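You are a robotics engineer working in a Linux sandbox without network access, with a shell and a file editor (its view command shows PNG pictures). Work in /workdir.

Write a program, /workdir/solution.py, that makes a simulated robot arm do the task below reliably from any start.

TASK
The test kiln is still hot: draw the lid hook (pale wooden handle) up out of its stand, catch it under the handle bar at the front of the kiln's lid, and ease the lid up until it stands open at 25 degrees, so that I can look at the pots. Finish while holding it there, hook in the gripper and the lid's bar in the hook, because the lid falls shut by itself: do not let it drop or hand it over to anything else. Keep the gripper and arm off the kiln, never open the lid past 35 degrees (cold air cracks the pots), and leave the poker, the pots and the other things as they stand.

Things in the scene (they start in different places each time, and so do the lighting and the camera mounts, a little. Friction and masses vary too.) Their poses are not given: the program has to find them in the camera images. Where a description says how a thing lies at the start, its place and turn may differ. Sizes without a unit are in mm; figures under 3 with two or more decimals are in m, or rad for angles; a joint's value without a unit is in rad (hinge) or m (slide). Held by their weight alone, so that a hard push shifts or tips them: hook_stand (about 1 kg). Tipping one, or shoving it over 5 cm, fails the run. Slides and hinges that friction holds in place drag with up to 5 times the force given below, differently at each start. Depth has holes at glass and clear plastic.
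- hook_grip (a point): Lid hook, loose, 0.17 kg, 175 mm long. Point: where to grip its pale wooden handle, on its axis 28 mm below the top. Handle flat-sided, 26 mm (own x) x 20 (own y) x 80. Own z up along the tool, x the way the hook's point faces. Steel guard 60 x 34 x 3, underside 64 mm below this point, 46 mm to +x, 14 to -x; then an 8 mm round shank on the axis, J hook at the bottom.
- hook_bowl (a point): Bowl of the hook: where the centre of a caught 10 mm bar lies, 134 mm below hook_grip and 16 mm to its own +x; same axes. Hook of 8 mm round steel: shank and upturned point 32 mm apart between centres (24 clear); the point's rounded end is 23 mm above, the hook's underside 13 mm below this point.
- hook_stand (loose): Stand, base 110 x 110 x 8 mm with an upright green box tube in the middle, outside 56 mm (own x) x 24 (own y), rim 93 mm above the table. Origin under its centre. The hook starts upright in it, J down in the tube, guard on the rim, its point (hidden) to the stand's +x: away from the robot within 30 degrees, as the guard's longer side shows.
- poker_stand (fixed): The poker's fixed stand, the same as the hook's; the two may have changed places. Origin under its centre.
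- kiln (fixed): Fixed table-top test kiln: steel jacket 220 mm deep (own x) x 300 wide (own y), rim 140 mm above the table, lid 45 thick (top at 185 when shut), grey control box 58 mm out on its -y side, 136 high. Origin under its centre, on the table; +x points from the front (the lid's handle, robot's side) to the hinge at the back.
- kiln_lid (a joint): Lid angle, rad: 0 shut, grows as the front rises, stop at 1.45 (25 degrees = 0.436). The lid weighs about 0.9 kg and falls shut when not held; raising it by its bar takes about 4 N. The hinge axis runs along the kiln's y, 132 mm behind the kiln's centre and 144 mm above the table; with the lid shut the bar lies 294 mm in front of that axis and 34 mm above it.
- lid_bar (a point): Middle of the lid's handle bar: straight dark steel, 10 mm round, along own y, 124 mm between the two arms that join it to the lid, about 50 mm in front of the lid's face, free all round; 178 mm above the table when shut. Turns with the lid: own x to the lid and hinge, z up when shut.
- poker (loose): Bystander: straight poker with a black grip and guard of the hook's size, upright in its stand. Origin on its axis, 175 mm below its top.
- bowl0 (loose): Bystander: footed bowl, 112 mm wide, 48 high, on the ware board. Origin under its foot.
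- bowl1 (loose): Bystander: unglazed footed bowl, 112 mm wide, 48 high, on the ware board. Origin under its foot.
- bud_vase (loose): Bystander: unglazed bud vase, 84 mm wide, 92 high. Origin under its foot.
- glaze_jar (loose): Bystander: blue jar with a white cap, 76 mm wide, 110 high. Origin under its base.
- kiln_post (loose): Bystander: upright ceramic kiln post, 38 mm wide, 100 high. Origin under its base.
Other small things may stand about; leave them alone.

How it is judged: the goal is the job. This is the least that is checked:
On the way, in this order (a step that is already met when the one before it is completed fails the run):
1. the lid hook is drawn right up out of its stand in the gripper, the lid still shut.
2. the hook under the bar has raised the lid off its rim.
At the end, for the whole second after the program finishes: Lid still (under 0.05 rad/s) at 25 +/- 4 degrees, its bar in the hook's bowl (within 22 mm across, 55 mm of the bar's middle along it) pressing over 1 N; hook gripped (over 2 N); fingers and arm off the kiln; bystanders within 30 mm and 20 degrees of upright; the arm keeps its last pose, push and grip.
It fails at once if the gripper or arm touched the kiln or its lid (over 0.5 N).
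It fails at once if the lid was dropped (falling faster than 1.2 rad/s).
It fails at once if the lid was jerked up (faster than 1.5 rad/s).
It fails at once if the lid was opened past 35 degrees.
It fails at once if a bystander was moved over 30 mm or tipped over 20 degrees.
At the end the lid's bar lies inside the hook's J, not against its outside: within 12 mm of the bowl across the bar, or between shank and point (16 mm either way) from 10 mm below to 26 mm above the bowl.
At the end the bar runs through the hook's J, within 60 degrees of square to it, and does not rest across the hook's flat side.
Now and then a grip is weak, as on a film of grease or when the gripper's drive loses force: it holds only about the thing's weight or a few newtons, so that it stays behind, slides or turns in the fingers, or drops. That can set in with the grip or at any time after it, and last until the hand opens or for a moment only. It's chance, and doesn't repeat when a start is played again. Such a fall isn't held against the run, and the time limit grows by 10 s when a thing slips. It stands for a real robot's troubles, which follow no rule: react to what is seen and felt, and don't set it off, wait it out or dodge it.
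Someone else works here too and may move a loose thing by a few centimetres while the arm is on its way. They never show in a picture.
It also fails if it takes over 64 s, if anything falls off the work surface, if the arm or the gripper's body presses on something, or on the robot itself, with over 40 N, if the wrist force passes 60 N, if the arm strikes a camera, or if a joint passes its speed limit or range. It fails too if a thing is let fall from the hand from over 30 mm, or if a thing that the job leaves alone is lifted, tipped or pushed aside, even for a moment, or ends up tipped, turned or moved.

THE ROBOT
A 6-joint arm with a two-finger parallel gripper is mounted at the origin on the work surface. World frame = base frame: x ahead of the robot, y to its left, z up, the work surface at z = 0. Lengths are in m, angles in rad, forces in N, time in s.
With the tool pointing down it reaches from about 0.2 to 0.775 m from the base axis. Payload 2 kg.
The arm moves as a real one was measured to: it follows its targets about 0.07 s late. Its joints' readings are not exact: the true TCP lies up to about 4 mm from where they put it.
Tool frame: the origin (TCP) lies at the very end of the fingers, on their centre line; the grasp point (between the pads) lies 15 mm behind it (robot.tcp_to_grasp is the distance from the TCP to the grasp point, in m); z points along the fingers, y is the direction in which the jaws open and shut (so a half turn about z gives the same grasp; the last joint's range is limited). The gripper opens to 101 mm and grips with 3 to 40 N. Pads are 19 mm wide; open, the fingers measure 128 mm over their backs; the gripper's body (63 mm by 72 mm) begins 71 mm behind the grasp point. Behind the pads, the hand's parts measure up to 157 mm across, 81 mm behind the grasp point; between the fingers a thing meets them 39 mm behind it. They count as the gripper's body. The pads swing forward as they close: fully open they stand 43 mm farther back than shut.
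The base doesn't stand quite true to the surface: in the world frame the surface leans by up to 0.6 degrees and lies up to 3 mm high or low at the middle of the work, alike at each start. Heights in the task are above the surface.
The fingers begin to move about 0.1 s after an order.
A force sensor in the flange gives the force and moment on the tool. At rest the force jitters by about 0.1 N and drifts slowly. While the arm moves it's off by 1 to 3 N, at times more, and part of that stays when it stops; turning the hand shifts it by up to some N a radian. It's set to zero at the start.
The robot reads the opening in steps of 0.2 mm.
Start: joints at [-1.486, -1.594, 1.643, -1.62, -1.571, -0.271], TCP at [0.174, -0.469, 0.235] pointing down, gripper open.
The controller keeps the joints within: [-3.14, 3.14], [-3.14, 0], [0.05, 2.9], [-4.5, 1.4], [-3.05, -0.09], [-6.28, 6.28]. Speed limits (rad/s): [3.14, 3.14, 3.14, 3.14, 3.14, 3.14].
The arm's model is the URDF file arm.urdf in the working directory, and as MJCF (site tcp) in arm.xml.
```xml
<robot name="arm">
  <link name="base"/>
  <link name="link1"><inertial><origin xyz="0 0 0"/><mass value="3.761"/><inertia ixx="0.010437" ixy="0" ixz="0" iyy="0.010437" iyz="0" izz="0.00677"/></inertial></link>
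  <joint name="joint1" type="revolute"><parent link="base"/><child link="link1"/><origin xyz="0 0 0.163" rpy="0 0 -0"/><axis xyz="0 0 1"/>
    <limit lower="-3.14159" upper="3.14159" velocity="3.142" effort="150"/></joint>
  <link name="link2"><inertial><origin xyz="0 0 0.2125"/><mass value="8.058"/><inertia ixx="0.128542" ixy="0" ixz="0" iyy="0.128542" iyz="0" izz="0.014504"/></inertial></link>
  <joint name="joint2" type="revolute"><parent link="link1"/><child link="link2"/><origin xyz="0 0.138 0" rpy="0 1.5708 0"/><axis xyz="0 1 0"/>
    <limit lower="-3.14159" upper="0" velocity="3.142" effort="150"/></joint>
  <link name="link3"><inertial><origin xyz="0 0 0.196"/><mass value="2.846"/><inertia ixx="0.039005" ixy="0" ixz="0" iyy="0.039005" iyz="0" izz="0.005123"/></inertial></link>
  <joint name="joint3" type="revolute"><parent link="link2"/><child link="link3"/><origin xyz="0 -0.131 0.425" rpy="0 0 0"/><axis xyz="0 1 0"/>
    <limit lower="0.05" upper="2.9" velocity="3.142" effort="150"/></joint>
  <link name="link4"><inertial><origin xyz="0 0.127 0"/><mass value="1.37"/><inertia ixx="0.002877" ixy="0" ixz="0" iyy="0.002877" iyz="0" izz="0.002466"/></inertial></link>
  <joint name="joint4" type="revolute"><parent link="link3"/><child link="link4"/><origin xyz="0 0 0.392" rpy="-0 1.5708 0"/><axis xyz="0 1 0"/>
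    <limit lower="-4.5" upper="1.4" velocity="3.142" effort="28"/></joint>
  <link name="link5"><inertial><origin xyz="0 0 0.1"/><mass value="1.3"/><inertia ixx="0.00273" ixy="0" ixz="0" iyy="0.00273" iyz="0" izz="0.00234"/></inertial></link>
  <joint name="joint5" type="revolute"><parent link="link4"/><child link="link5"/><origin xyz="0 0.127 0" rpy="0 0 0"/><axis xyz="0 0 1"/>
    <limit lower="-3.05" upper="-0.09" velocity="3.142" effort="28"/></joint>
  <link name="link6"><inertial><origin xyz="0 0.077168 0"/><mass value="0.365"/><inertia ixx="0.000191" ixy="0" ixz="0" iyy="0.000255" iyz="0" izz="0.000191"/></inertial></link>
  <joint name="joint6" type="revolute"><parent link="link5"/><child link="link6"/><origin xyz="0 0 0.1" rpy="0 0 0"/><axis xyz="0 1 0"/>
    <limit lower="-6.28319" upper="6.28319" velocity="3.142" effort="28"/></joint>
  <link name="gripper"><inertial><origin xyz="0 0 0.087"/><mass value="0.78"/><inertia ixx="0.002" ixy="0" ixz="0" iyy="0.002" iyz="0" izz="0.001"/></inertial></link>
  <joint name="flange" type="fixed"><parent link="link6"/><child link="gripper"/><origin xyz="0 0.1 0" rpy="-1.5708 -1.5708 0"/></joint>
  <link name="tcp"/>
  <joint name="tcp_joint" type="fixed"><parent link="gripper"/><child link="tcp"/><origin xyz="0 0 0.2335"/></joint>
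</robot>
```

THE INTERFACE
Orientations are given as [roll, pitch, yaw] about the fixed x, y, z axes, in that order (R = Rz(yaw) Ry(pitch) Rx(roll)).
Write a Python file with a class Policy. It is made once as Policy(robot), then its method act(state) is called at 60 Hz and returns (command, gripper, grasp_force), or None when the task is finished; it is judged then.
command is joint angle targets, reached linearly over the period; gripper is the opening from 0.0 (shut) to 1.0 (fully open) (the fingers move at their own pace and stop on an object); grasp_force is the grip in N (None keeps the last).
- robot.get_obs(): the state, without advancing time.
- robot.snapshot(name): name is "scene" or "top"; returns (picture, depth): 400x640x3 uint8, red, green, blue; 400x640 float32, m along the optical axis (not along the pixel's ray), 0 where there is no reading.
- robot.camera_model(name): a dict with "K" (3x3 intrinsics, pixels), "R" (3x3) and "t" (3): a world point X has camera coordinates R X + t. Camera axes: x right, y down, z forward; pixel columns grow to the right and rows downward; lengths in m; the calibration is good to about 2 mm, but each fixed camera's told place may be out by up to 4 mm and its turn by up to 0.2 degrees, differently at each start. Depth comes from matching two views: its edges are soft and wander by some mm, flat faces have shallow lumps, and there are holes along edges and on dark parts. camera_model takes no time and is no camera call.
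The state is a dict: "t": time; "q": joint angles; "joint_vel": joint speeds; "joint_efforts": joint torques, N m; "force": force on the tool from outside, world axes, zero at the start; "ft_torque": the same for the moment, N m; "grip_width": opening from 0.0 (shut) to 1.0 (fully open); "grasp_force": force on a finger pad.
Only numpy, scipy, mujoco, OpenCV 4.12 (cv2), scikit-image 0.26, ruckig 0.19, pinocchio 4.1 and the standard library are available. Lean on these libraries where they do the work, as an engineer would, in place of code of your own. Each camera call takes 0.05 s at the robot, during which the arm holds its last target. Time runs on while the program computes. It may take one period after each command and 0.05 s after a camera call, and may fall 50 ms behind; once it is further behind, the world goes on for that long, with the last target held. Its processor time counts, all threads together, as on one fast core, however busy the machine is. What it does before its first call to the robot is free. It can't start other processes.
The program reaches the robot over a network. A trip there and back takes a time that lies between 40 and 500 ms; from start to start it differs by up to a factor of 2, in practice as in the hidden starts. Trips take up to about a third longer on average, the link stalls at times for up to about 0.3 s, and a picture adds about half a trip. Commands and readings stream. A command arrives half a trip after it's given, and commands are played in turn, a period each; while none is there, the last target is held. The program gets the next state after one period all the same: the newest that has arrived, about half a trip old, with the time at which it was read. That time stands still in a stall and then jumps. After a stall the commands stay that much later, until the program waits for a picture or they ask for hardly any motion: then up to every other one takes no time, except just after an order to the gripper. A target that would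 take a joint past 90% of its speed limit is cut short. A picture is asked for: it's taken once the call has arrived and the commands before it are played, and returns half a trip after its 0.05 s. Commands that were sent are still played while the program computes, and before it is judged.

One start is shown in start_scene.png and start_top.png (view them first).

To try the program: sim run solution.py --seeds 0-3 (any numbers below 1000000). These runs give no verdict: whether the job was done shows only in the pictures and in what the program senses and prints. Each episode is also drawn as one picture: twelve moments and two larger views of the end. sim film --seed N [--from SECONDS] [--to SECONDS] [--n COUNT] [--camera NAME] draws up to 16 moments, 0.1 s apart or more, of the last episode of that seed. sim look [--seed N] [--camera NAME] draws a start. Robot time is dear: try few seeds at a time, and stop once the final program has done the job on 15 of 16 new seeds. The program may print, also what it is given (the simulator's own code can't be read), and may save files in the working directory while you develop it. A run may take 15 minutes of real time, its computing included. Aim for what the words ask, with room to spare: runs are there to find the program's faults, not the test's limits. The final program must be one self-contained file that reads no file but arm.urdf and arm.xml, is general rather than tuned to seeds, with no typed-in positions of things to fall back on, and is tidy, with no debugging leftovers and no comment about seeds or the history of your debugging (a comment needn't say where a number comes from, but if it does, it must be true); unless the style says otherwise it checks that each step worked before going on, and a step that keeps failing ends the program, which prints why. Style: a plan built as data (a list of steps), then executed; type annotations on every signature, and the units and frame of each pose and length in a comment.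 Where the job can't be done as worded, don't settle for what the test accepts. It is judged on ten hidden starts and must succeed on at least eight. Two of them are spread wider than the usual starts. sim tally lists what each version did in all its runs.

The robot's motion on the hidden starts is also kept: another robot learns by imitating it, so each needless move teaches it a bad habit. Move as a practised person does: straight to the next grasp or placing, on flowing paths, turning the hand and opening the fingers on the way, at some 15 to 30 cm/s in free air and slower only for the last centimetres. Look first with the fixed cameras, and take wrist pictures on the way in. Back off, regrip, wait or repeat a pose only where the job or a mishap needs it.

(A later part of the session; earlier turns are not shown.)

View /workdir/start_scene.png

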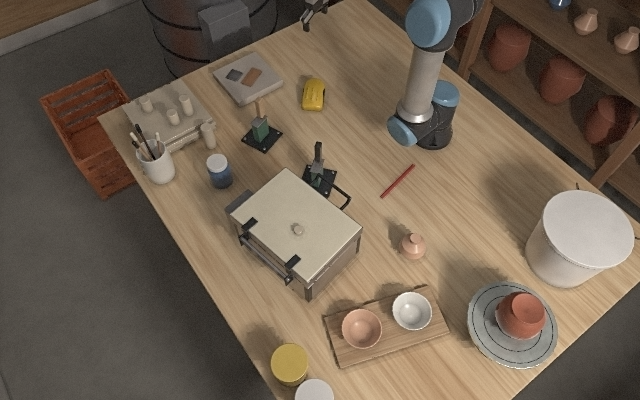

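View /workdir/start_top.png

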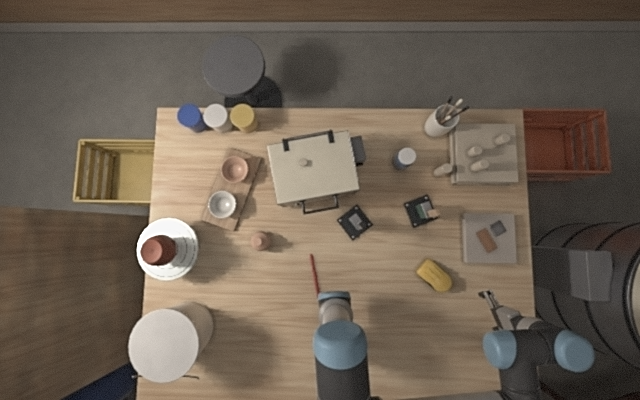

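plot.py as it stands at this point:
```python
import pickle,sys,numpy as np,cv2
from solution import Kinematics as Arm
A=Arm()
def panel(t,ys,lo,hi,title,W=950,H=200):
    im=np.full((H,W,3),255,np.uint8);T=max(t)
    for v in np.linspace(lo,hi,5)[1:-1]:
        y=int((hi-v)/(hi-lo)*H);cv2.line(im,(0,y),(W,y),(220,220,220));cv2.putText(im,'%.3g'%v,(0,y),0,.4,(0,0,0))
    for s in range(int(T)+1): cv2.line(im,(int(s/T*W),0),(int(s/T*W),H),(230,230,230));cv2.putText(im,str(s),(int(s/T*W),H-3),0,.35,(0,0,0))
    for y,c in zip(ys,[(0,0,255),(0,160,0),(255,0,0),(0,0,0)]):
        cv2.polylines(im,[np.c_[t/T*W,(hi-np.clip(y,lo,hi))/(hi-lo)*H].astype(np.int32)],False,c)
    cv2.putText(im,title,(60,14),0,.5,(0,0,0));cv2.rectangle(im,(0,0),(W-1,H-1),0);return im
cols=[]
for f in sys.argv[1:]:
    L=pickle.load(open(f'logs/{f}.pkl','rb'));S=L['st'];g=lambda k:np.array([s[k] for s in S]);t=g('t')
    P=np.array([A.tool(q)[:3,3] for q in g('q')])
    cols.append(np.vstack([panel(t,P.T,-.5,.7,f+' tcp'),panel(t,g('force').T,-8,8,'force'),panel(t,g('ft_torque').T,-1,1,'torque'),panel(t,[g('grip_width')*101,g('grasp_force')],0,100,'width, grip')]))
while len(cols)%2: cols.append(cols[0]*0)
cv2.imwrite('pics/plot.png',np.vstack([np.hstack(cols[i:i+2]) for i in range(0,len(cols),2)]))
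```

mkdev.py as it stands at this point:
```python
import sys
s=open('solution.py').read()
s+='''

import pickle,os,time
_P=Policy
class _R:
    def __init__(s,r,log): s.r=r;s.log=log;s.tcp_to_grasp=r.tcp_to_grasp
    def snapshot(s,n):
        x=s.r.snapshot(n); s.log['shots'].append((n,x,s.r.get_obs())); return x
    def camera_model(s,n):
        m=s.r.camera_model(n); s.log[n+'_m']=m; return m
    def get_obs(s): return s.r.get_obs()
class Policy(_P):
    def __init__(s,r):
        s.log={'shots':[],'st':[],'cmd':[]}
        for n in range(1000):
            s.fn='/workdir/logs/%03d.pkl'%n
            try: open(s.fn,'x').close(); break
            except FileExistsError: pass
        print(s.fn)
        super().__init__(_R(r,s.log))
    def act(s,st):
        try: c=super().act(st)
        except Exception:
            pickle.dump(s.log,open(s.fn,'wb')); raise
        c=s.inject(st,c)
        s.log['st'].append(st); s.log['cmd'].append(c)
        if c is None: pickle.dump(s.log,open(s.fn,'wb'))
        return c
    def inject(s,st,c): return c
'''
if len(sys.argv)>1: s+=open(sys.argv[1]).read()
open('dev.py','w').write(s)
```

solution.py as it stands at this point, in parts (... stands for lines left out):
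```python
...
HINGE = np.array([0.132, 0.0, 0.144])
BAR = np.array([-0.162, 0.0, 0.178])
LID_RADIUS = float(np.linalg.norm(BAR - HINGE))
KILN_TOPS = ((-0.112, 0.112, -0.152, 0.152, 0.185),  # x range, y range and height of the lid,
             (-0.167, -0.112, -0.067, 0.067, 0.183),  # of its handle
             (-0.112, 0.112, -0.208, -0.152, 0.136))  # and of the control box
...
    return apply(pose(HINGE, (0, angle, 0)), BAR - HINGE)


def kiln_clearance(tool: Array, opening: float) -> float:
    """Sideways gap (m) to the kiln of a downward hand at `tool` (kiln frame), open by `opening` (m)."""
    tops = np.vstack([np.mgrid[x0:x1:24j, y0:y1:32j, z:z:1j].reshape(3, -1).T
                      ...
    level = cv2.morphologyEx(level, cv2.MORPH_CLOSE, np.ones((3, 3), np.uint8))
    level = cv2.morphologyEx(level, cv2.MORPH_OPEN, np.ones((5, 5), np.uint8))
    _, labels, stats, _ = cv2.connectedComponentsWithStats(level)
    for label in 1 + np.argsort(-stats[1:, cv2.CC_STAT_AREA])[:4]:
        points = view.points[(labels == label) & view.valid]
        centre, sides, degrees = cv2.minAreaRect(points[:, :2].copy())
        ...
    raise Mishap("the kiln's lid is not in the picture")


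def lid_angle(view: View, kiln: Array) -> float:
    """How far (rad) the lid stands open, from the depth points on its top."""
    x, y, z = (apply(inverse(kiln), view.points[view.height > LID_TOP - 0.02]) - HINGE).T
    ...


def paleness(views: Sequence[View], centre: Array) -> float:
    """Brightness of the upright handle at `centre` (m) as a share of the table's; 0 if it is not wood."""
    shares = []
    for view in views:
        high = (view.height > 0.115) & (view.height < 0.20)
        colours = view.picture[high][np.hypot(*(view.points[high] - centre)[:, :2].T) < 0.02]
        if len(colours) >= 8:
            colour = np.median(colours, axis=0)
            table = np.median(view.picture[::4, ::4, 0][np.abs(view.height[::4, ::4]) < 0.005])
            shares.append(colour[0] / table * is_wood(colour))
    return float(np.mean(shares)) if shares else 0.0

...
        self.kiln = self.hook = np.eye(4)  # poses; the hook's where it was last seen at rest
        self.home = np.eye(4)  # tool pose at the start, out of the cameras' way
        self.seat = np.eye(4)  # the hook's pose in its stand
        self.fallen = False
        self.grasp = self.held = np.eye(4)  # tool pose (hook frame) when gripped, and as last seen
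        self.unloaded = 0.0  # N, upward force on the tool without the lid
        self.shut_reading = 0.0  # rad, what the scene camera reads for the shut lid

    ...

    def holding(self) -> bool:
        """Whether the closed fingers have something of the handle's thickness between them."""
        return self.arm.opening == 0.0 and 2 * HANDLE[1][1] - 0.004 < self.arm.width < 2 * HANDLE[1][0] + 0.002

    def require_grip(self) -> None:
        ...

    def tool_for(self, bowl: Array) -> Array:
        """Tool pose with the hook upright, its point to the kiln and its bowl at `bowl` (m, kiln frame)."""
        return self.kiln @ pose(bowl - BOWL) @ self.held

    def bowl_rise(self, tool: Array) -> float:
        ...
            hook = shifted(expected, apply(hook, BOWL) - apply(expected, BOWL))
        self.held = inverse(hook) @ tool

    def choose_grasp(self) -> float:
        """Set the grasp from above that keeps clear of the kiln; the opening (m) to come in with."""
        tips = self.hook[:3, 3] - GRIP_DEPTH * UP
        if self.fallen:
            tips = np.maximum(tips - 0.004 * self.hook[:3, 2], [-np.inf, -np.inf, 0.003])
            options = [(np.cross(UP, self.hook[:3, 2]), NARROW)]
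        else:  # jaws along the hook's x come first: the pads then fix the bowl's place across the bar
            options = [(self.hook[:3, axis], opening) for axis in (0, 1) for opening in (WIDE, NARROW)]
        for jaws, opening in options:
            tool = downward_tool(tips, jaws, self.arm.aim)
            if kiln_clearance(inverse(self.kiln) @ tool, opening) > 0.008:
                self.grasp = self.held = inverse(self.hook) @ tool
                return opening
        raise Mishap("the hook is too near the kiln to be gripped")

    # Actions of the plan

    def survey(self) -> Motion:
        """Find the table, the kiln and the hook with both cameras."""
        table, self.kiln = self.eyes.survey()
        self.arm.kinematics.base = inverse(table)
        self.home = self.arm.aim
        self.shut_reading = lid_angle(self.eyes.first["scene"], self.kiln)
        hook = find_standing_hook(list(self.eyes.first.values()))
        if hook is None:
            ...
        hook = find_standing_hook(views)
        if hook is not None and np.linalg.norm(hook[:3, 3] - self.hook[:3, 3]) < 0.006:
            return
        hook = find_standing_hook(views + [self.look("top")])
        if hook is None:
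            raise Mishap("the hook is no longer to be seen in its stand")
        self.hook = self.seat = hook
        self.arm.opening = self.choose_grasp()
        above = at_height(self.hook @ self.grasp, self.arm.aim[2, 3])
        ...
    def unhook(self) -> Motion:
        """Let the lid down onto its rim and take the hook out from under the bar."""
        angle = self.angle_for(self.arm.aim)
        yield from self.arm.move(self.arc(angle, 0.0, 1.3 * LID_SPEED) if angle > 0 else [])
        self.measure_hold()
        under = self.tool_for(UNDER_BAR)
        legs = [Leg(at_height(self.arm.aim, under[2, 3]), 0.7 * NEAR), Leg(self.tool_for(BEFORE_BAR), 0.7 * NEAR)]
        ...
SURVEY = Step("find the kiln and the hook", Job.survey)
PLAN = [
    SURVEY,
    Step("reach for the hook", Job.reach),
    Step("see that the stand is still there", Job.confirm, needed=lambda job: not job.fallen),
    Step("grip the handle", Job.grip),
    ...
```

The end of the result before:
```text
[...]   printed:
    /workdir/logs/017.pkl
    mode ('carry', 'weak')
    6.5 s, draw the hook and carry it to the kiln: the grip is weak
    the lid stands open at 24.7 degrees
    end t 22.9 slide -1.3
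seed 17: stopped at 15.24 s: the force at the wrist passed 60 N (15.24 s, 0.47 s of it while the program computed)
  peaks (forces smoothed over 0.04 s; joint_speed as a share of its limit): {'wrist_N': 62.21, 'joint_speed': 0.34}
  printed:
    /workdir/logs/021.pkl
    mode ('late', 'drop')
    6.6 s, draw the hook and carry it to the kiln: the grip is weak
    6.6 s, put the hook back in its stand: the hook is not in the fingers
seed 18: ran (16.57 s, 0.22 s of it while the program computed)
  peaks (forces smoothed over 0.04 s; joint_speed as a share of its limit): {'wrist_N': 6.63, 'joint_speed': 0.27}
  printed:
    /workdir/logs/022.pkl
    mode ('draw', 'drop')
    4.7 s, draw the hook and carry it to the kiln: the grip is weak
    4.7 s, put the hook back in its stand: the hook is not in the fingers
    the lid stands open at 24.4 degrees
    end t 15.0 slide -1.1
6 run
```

```bash
cd /workdir; ls -t pics | head -7; cp $(ls -t pics/film*_17.png | head -1) pics/a.png;  cp $(ls -t pics/film*_13.png | head -1) pics/b.png; sim film --seed 17 --from 13.5 --to 15.2 --n 6; python3 plot.py 018 019 017 020
```

View /workdir/pics/a.png

View /workdir/pics/b.png

View /workdir/pics/plot.png

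```text
film_35_18.png
film_35_17.png
film_35_16.png
film_35_15.png
film_35_14.png
film_35_13.png
z.png
picture: /workdir/pics/part_0_17.png
```

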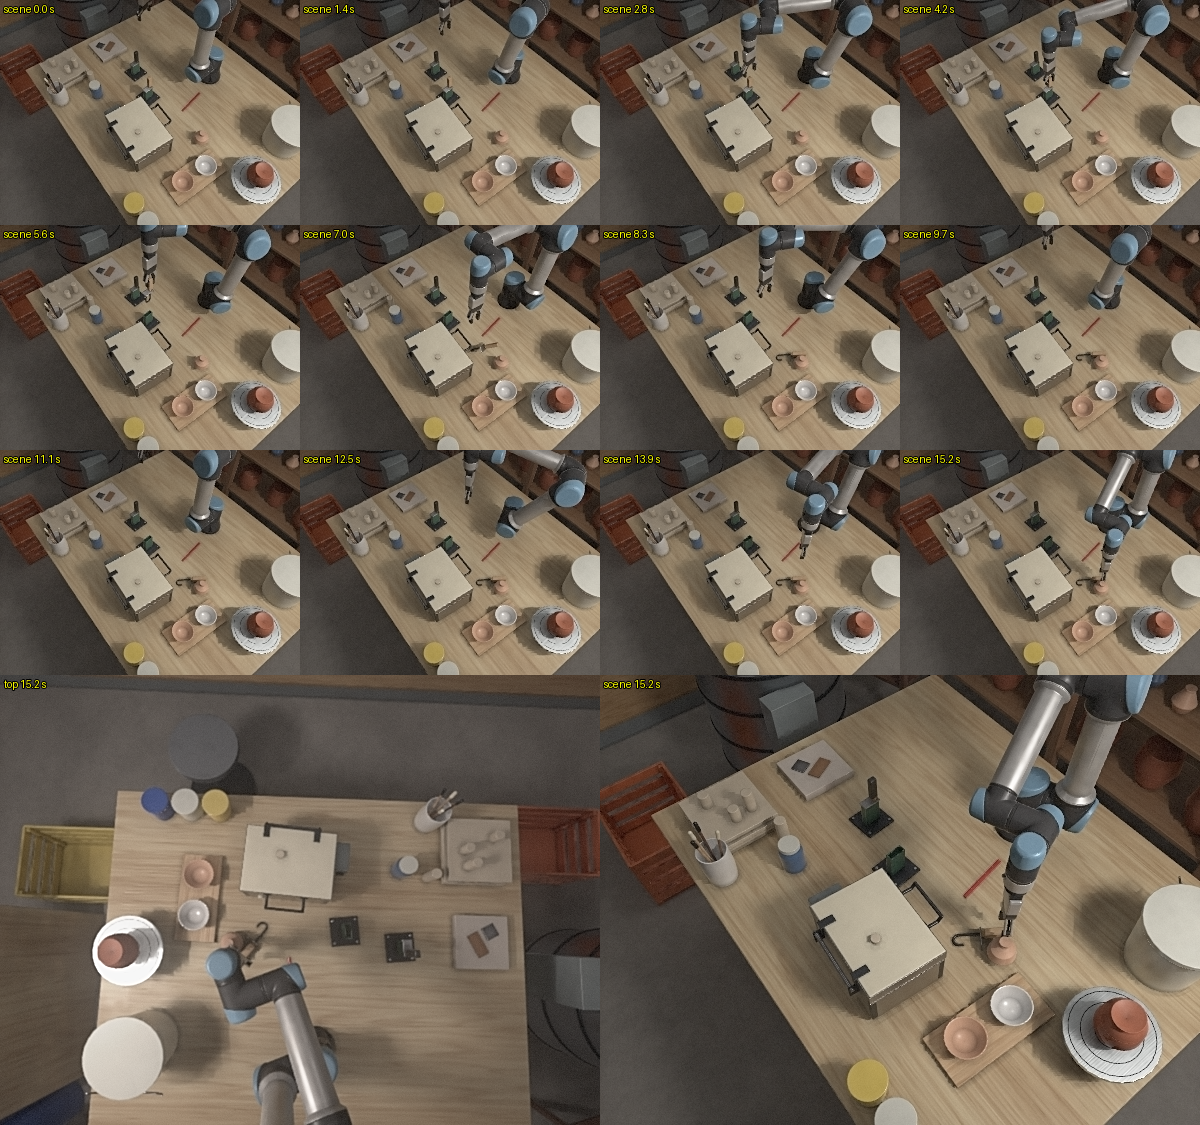

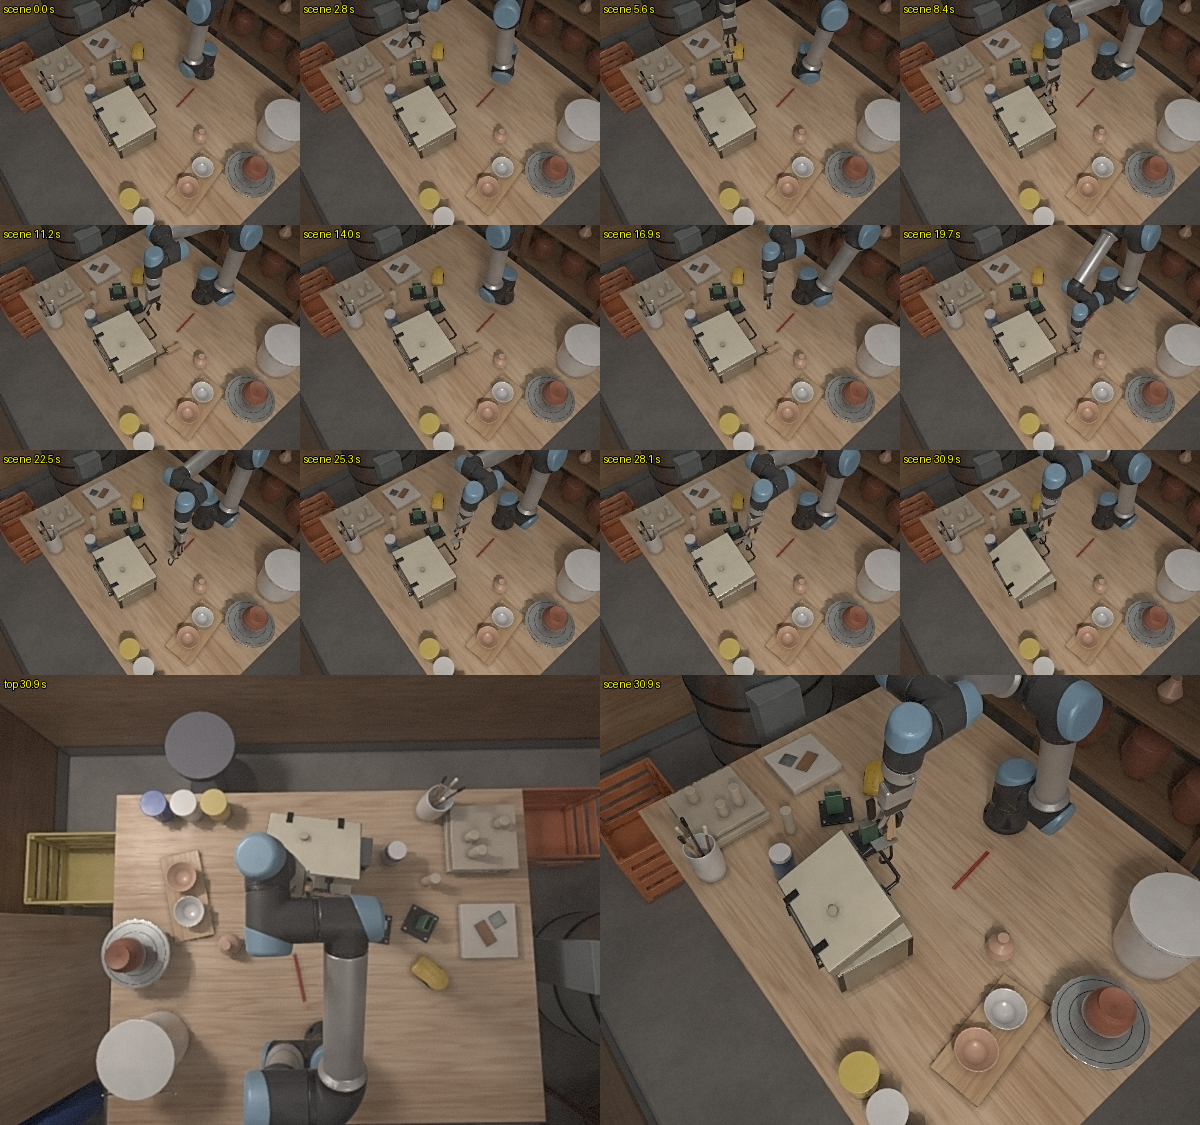

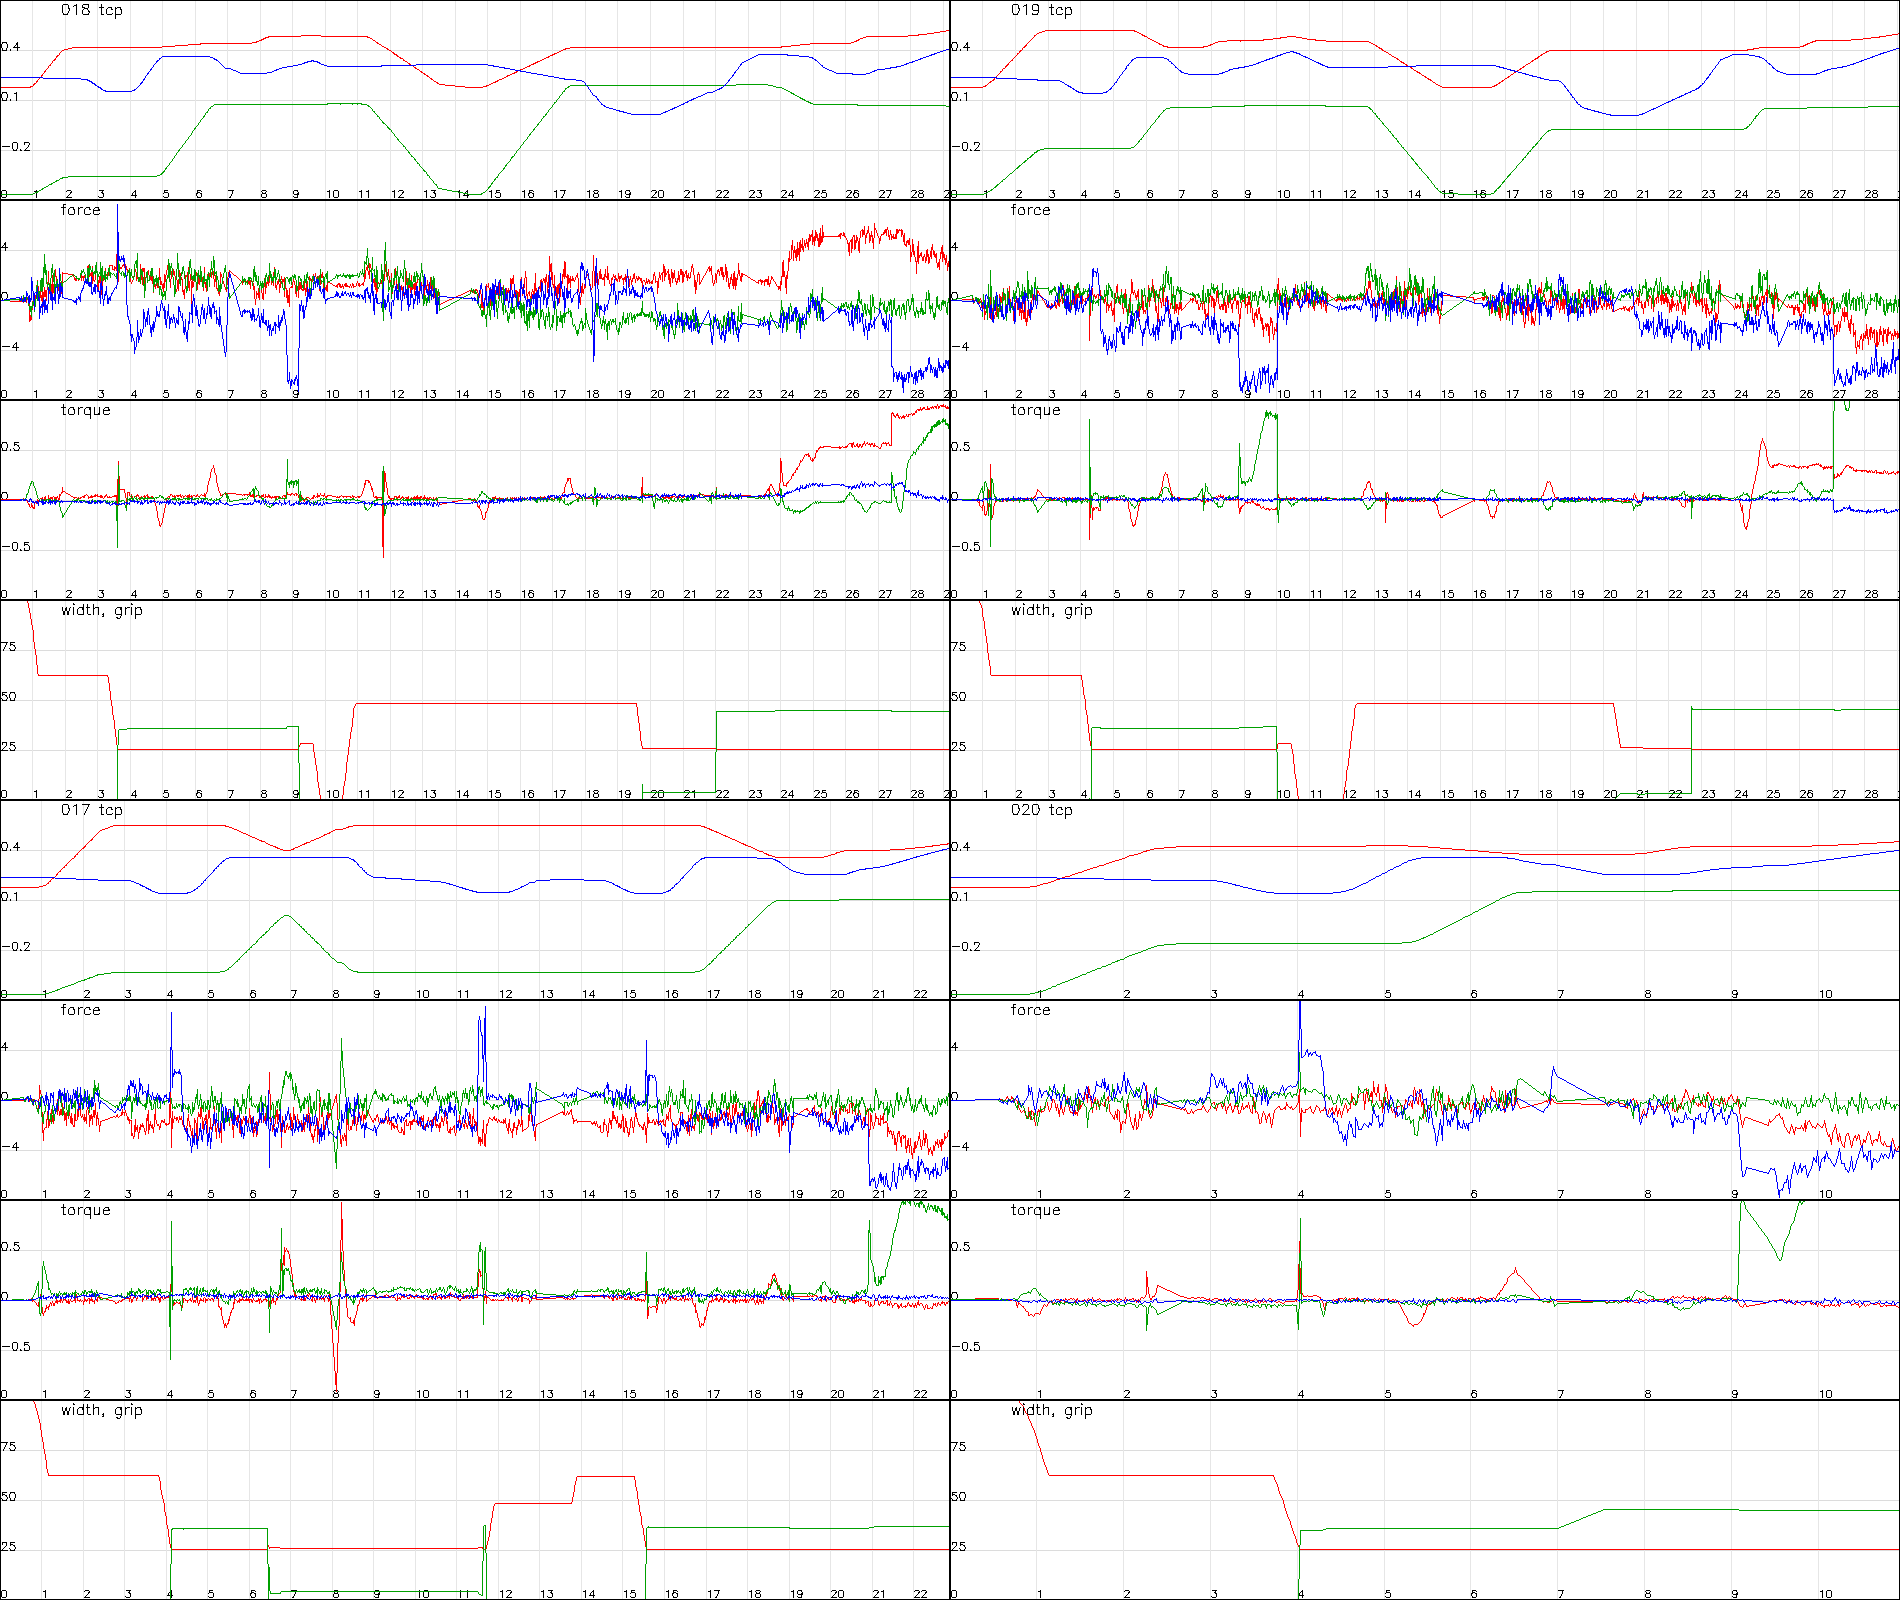

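```bash
cd /workdir; python3 - <<'E'
s=open('solution.py').read()
def rep(a,b):
    global s
    assert s.count(a)==1,a
    s=s.replace(a,b)
def between(a,b,new):
    global s
    i=s.index(a);j=s.index(b,i);s=s[:i]+new+s[j:]
between('KILN_TOPS =','LID_GOAL,','''KILN_TOPS = np.vstack([  # points on top of the lid, of its handle and of the control box
    np.mgrid[x0:x1:24j, y0:y1:32j, z:z:1j].reshape(3, -1).T
    for x0, x1, y0, y1, z in ((-0.112, 0.112, -0.152, 0.152, 0.185), (-0.167, -0.112, -0.067, 0.067, 0.183),
                              (-0.112, 0.112, -0.208, -0.152, 0.136))])
''')
between('def kiln_clearance','    half_x =','''def hand_clearance(tool: Array, opening: float, obstacles: Array) -> float:
    """Sideways gap (m) between the hand at pose `tool`, open by `opening` (m), and obstacle points (m)."""
    x, y, z = apply(inverse(tool), obstacles).T
''')
between('    for label in 1 + np.argsort(-stats','def lid_angle','''    outlines = []
    for label in 1 + np.flatnonzero(stats[1:, cv2.CC_STAT_AREA] > 1000):
        centre, sides, degrees = cv2.minAreaRect(view.points[(labels == label) & view.valid][:, :2].copy())
        yaw = np.radians(degrees) + (np.pi / 2 if sides[0] > sides[1] else 0.0)
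        outlines.append((np.abs(np.sort(sides) - LID_SIZE).max(), centre, yaw))
    size_error, centre, yaw = min(outlines, default=(1.0, None, None))
    if size_error > 0.05:
        raise Mishap("the kiln's lid is not in the picture")
    if np.dot(centre, [np.cos(yaw), np.sin(yaw)]) < 0:  # the bar is on the robot's side
        yaw += np.pi
    return fit_outline([view], pose((*centre, 0), (0, 0, yaw)), LID_SIZE, LID_TOP, True)


def catching_place(view: View, kiln: Array) -> float:
    """Where along the bar (m, kiln frame) the hook has room to come down, the middle if possible."""
    x, y, _ = apply(inverse(kiln), view.points[(view.height > 0.115) & (view.height < CLEAR_HEIGHT)]).T
    y = y[(x > BEFORE_BAR[0] - 0.045) & (x < BAR[0] - 0.018)]
    return min((0.0, 0.03, -0.03), key=lambda place: max(np.sum(np.abs(y - place) < 0.03), 4))


''')
rep(" as a share of the table's; 0 if it is not wood."," as a share of the table's.")
rep('''            colour = np.median(colours, axis=0)
''','')
rep('colour[0] / table * is_wood(colour)','np.median(colours[:, 0]) / table')
rep('2 * HANDLE[1][1] - 0.004 < self.arm.width < 2 * HANDLE[1][0] + 0.002','0.015 < self.arm.width < 0.036')
rep('''        self.fallen = False
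''','''        self.fallen = False
        self.along = 0.0  # m, kiln frame: where on the bar it is caught
''')
rep('return self.kiln @ pose(bowl - BOWL) @ self.held','return self.kiln @ pose(bowl - BOWL + [0.0, self.along, 0.0]) @ self.held')
rep('''        self.shut_reading = lid_angle''','''        self.along = catching_place(self.eyes.first["top"], self.kiln)
        self.shut_reading = lid_angle''')
between('    def choose_grasp','    # Actions of the plan','''    def choose_grasp(self) -> float:
        """Set a grasp from above that keeps clear of other things; the opening (m) to come in with."""
        obstacles = apply(self.kiln, KILN_TOPS)
        if self.fallen:
            tips = apply(self.hook, -0.004 * UP)
            tips[2] = max(tips[2] - 0.014, 0.003)
            top = self.eyes.first["top"]
            obstacles = np.vstack([obstacles, top.points[top.height > tips[2] + 0.015]])
            options = [(np.cross(UP, self.hook[:3, 2]), opening) for opening in (NARROW, NARROW - 0.010)]
        else:  # jaws along the hook's x come first: the pads then fix the bowl's place across the bar
            tips = apply(self.hook, -GRIP_DEPTH * UP)
            options = [(self.hook[:3, axis], opening) for axis in (0, 1) for opening in (WIDE, NARROW)]
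        for jaws, opening in options:
            tool = downward_tool(tips, jaws, self.arm.aim)
            if hand_clearance(tool, opening, obstacles) > 0.006:
                self.grasp = self.held = inverse(self.hook) @ tool
                return opening
        raise Mishap("there is no room for the fingers around the handle")

''')
rep('''        hook = find_standing_hook(views + [self.look("top")])
        if hook is None:
            raise Mishap("the hook is no longer to be seen in its stand")
''','''        views.append(self.look("top"))
        hook = find_standing_hook(views)
        if hook is None:
            handle = apply(self.hook, np.linspace(-0.04, 0.015, 6)[:, None] * UP)
            if any(np.mean(view.sample(view.grey, handle)[1] > 0.03) > 0.5 for view in views):
                raise Mishap("the hook is no longer where it stood")
            return  # merely hidden
''')
rep('''        yield from self.arm.move(self.arc(angle, 0.0, 1.3 * LID_SPEED) if angle > 0 else [])
''','''        legs = self.arc(angle, 0.0, 1.3 * LID_SPEED) if angle > 0 else []
        if (yield from self.arm.move(legs, lambda: not self.holding())):
            raise Mishap("the hook is not in the fingers")
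''')
rep('''    Step("reach for the hook", Job.reach),''','''    Step("reach for the hook", Job.reach),''')
open('solution.py','w').write(s)
E
cat > inj2.py <<'E'

_fh=fit_hook
def fit_hook(*a):
    r=_fh(*a); print('   misfit %.2f n %d'%(r[0],len(a[3]))) if len(a[2])==1 else 0; return r
class Policy(Policy):
    hit=False; done=False; n=0; mode=None; moved=False
    def act(s,st):
        if s.hit and not s.done or s.hit and s.n<1e9 and s.mode[1] not in ('drop','weak'):
            if .15<st['grip_width']<.3 and s.mode[1] not in ('drop','weak') and s.arm.grip>10: st=dict(st,grasp_force=36.)
        return super().act(st)
    def inject(s,st,c):
        if c is None: print('end t',round(st['t'],1),'held-grasp',np.round((s.job.held-s.job.grasp)[:3,3]*1e3,1)); return c
        if s.mode is None: s.mode=MODES[int(s.fn[-7:-4])%len(MODES)]; print('mode',s.mode)
        j=s.job; p=apply(inverse(j.kiln),s.arm.kinematics.tool(c[0])[:3,3]); held=st['grip_width']<.27 and c[1]==0
        at=abs(p[1])<.01 and p[0]>-.185
        when,what=s.mode
        if what=='moved' and not s.moved: s.moved=True; j.hook=j.seat=j.hook@pose((.02,-.025,0),(0,0,.2))
        trig={'never':False,'grip':held,'draw':held and p[2]>.19,'carry':held and p[2]>.34 and p[1]>-.17,'late':held and p[2]>.33 and abs(p[1])<.02,
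              'front':held and abs(p[1])<.01 and p[2]<.28,'touch':held and at and p[2]>.293,'start':held and at and p[2]>.305,'mid':held and at and p[2]>.36,'end':held and at and p[2]>.41}[when]
        if trig: s.hit=True
        if s.hit and not s.done:
            s.n+=1
            if what=='drop':
                s.done=s.n>25; return (c[0],.28,c[2])
            if what=='weak':
                s.done=c[1]>0; return (c[0],c[1],3.0)
            if isinstance(what,int):
                s.done=s.n>=what; return (c[0],.262,c[2])
            if isinstance(what,float):
                s.done=c[1]>0; return c if s.done else (c[0],what,3.0)
        return c
E
cp inj2.py i.py; echo "MODES=[('carry',3),('carry',5),('mid',3),('touch',.2565),('never','moved')]" >> i.py; python3 mkdev.py i.py; sim run dev.py --seeds 20-24 | grep -v -e drawn;  python3 plot.py 023 024 025 026
```

View /workdir/pics/plot.png

```text
seed 20: ran (24.89 s, 0.61 s of it while the program computed)
  peaks (forces smoothed over 0.04 s; joint_speed as a share of its limit): {'wrist_N': 6.7, 'joint_speed': 0.38}
  printed:
    /workdir/logs/025.pkl
    mode ('carry', 3)
       misfit -0.09 n 219
    7.4 s, see how the hook sits in the fingers: the handle has slid 12 mm in the fingers
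       misfit -0.22 n 196
    the lid stands open at 25.6 degrees
    end t 23.1 held-grasp [2.7 5.3 3.7]
seed 21: ran (13.72 s, 0.24 s of it while the program computed)
  peaks (forces smoothed over 0.04 s; joint_speed as a share of its limit): {'wrist_N': 6.53, 'joint_speed': 0.31}
  printed:
    /workdir/logs/024.pkl
    mode ('never', 'moved')
       misfit -0.24 n 219
    the lid stands open at 25.1 degrees
    end t 12.1 held-grasp [-2.3  1.1 -1.1]
seed 22: ran (32.78 s, 0.99 s of it while the program computed)
  peaks (forces smoothed over 0.04 s; joint_speed as a share of its limit): {'wrist_N': 5.89, 'joint_speed': 0.29}
  printed:
    /workdir/logs/023.pkl
    mode ('touch', 0.2565)
       misfit 0.06 n 208
    11.2 s, raise the lid and hold it: the grip is weak
       misfit -0.02 n 202
       misfit 0.01 n 203
    the lid stands open at 24.8 degrees
    end t 31.0 held-grasp [ 4.1  3.2 -0.9]
seed 23: ran (25.46 s, 0.35 s of it while the program computed)
  peaks (forces smoothed over 0.04 s; joint_speed as a share of its limit): {'wrist_N': 7.16, 'joint_speed': 0.39}
  printed:
    /workdir/logs/026.pkl
    mode ('carry', 5)
       misfit 0.01 n 312
    7.1 s, see how the hook sits in the fingers: the handle has slid 31 mm in the fingers
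       misfit -0.19 n 194
    the lid stands open at 24.7 degrees
    end t 23.9 held-grasp [ 0.5  3.1 -1.4]
seed 24: ran (13.08 s, 0.29 s of it while the program computed)
  peaks (forces smoothed over 0.04 s; joint_speed as a share of its limit): {'wrist_N': 7.76, 'joint_speed': 0.43}
  printed:
    /workdir/logs/027.pkl
    mode ('mid', 3)
       misfit -0.05 n 198
    the lid stands open at 24.6 degrees
    end t 11.5 held-grasp [-0.1  2.4 10.4]
5 run
```

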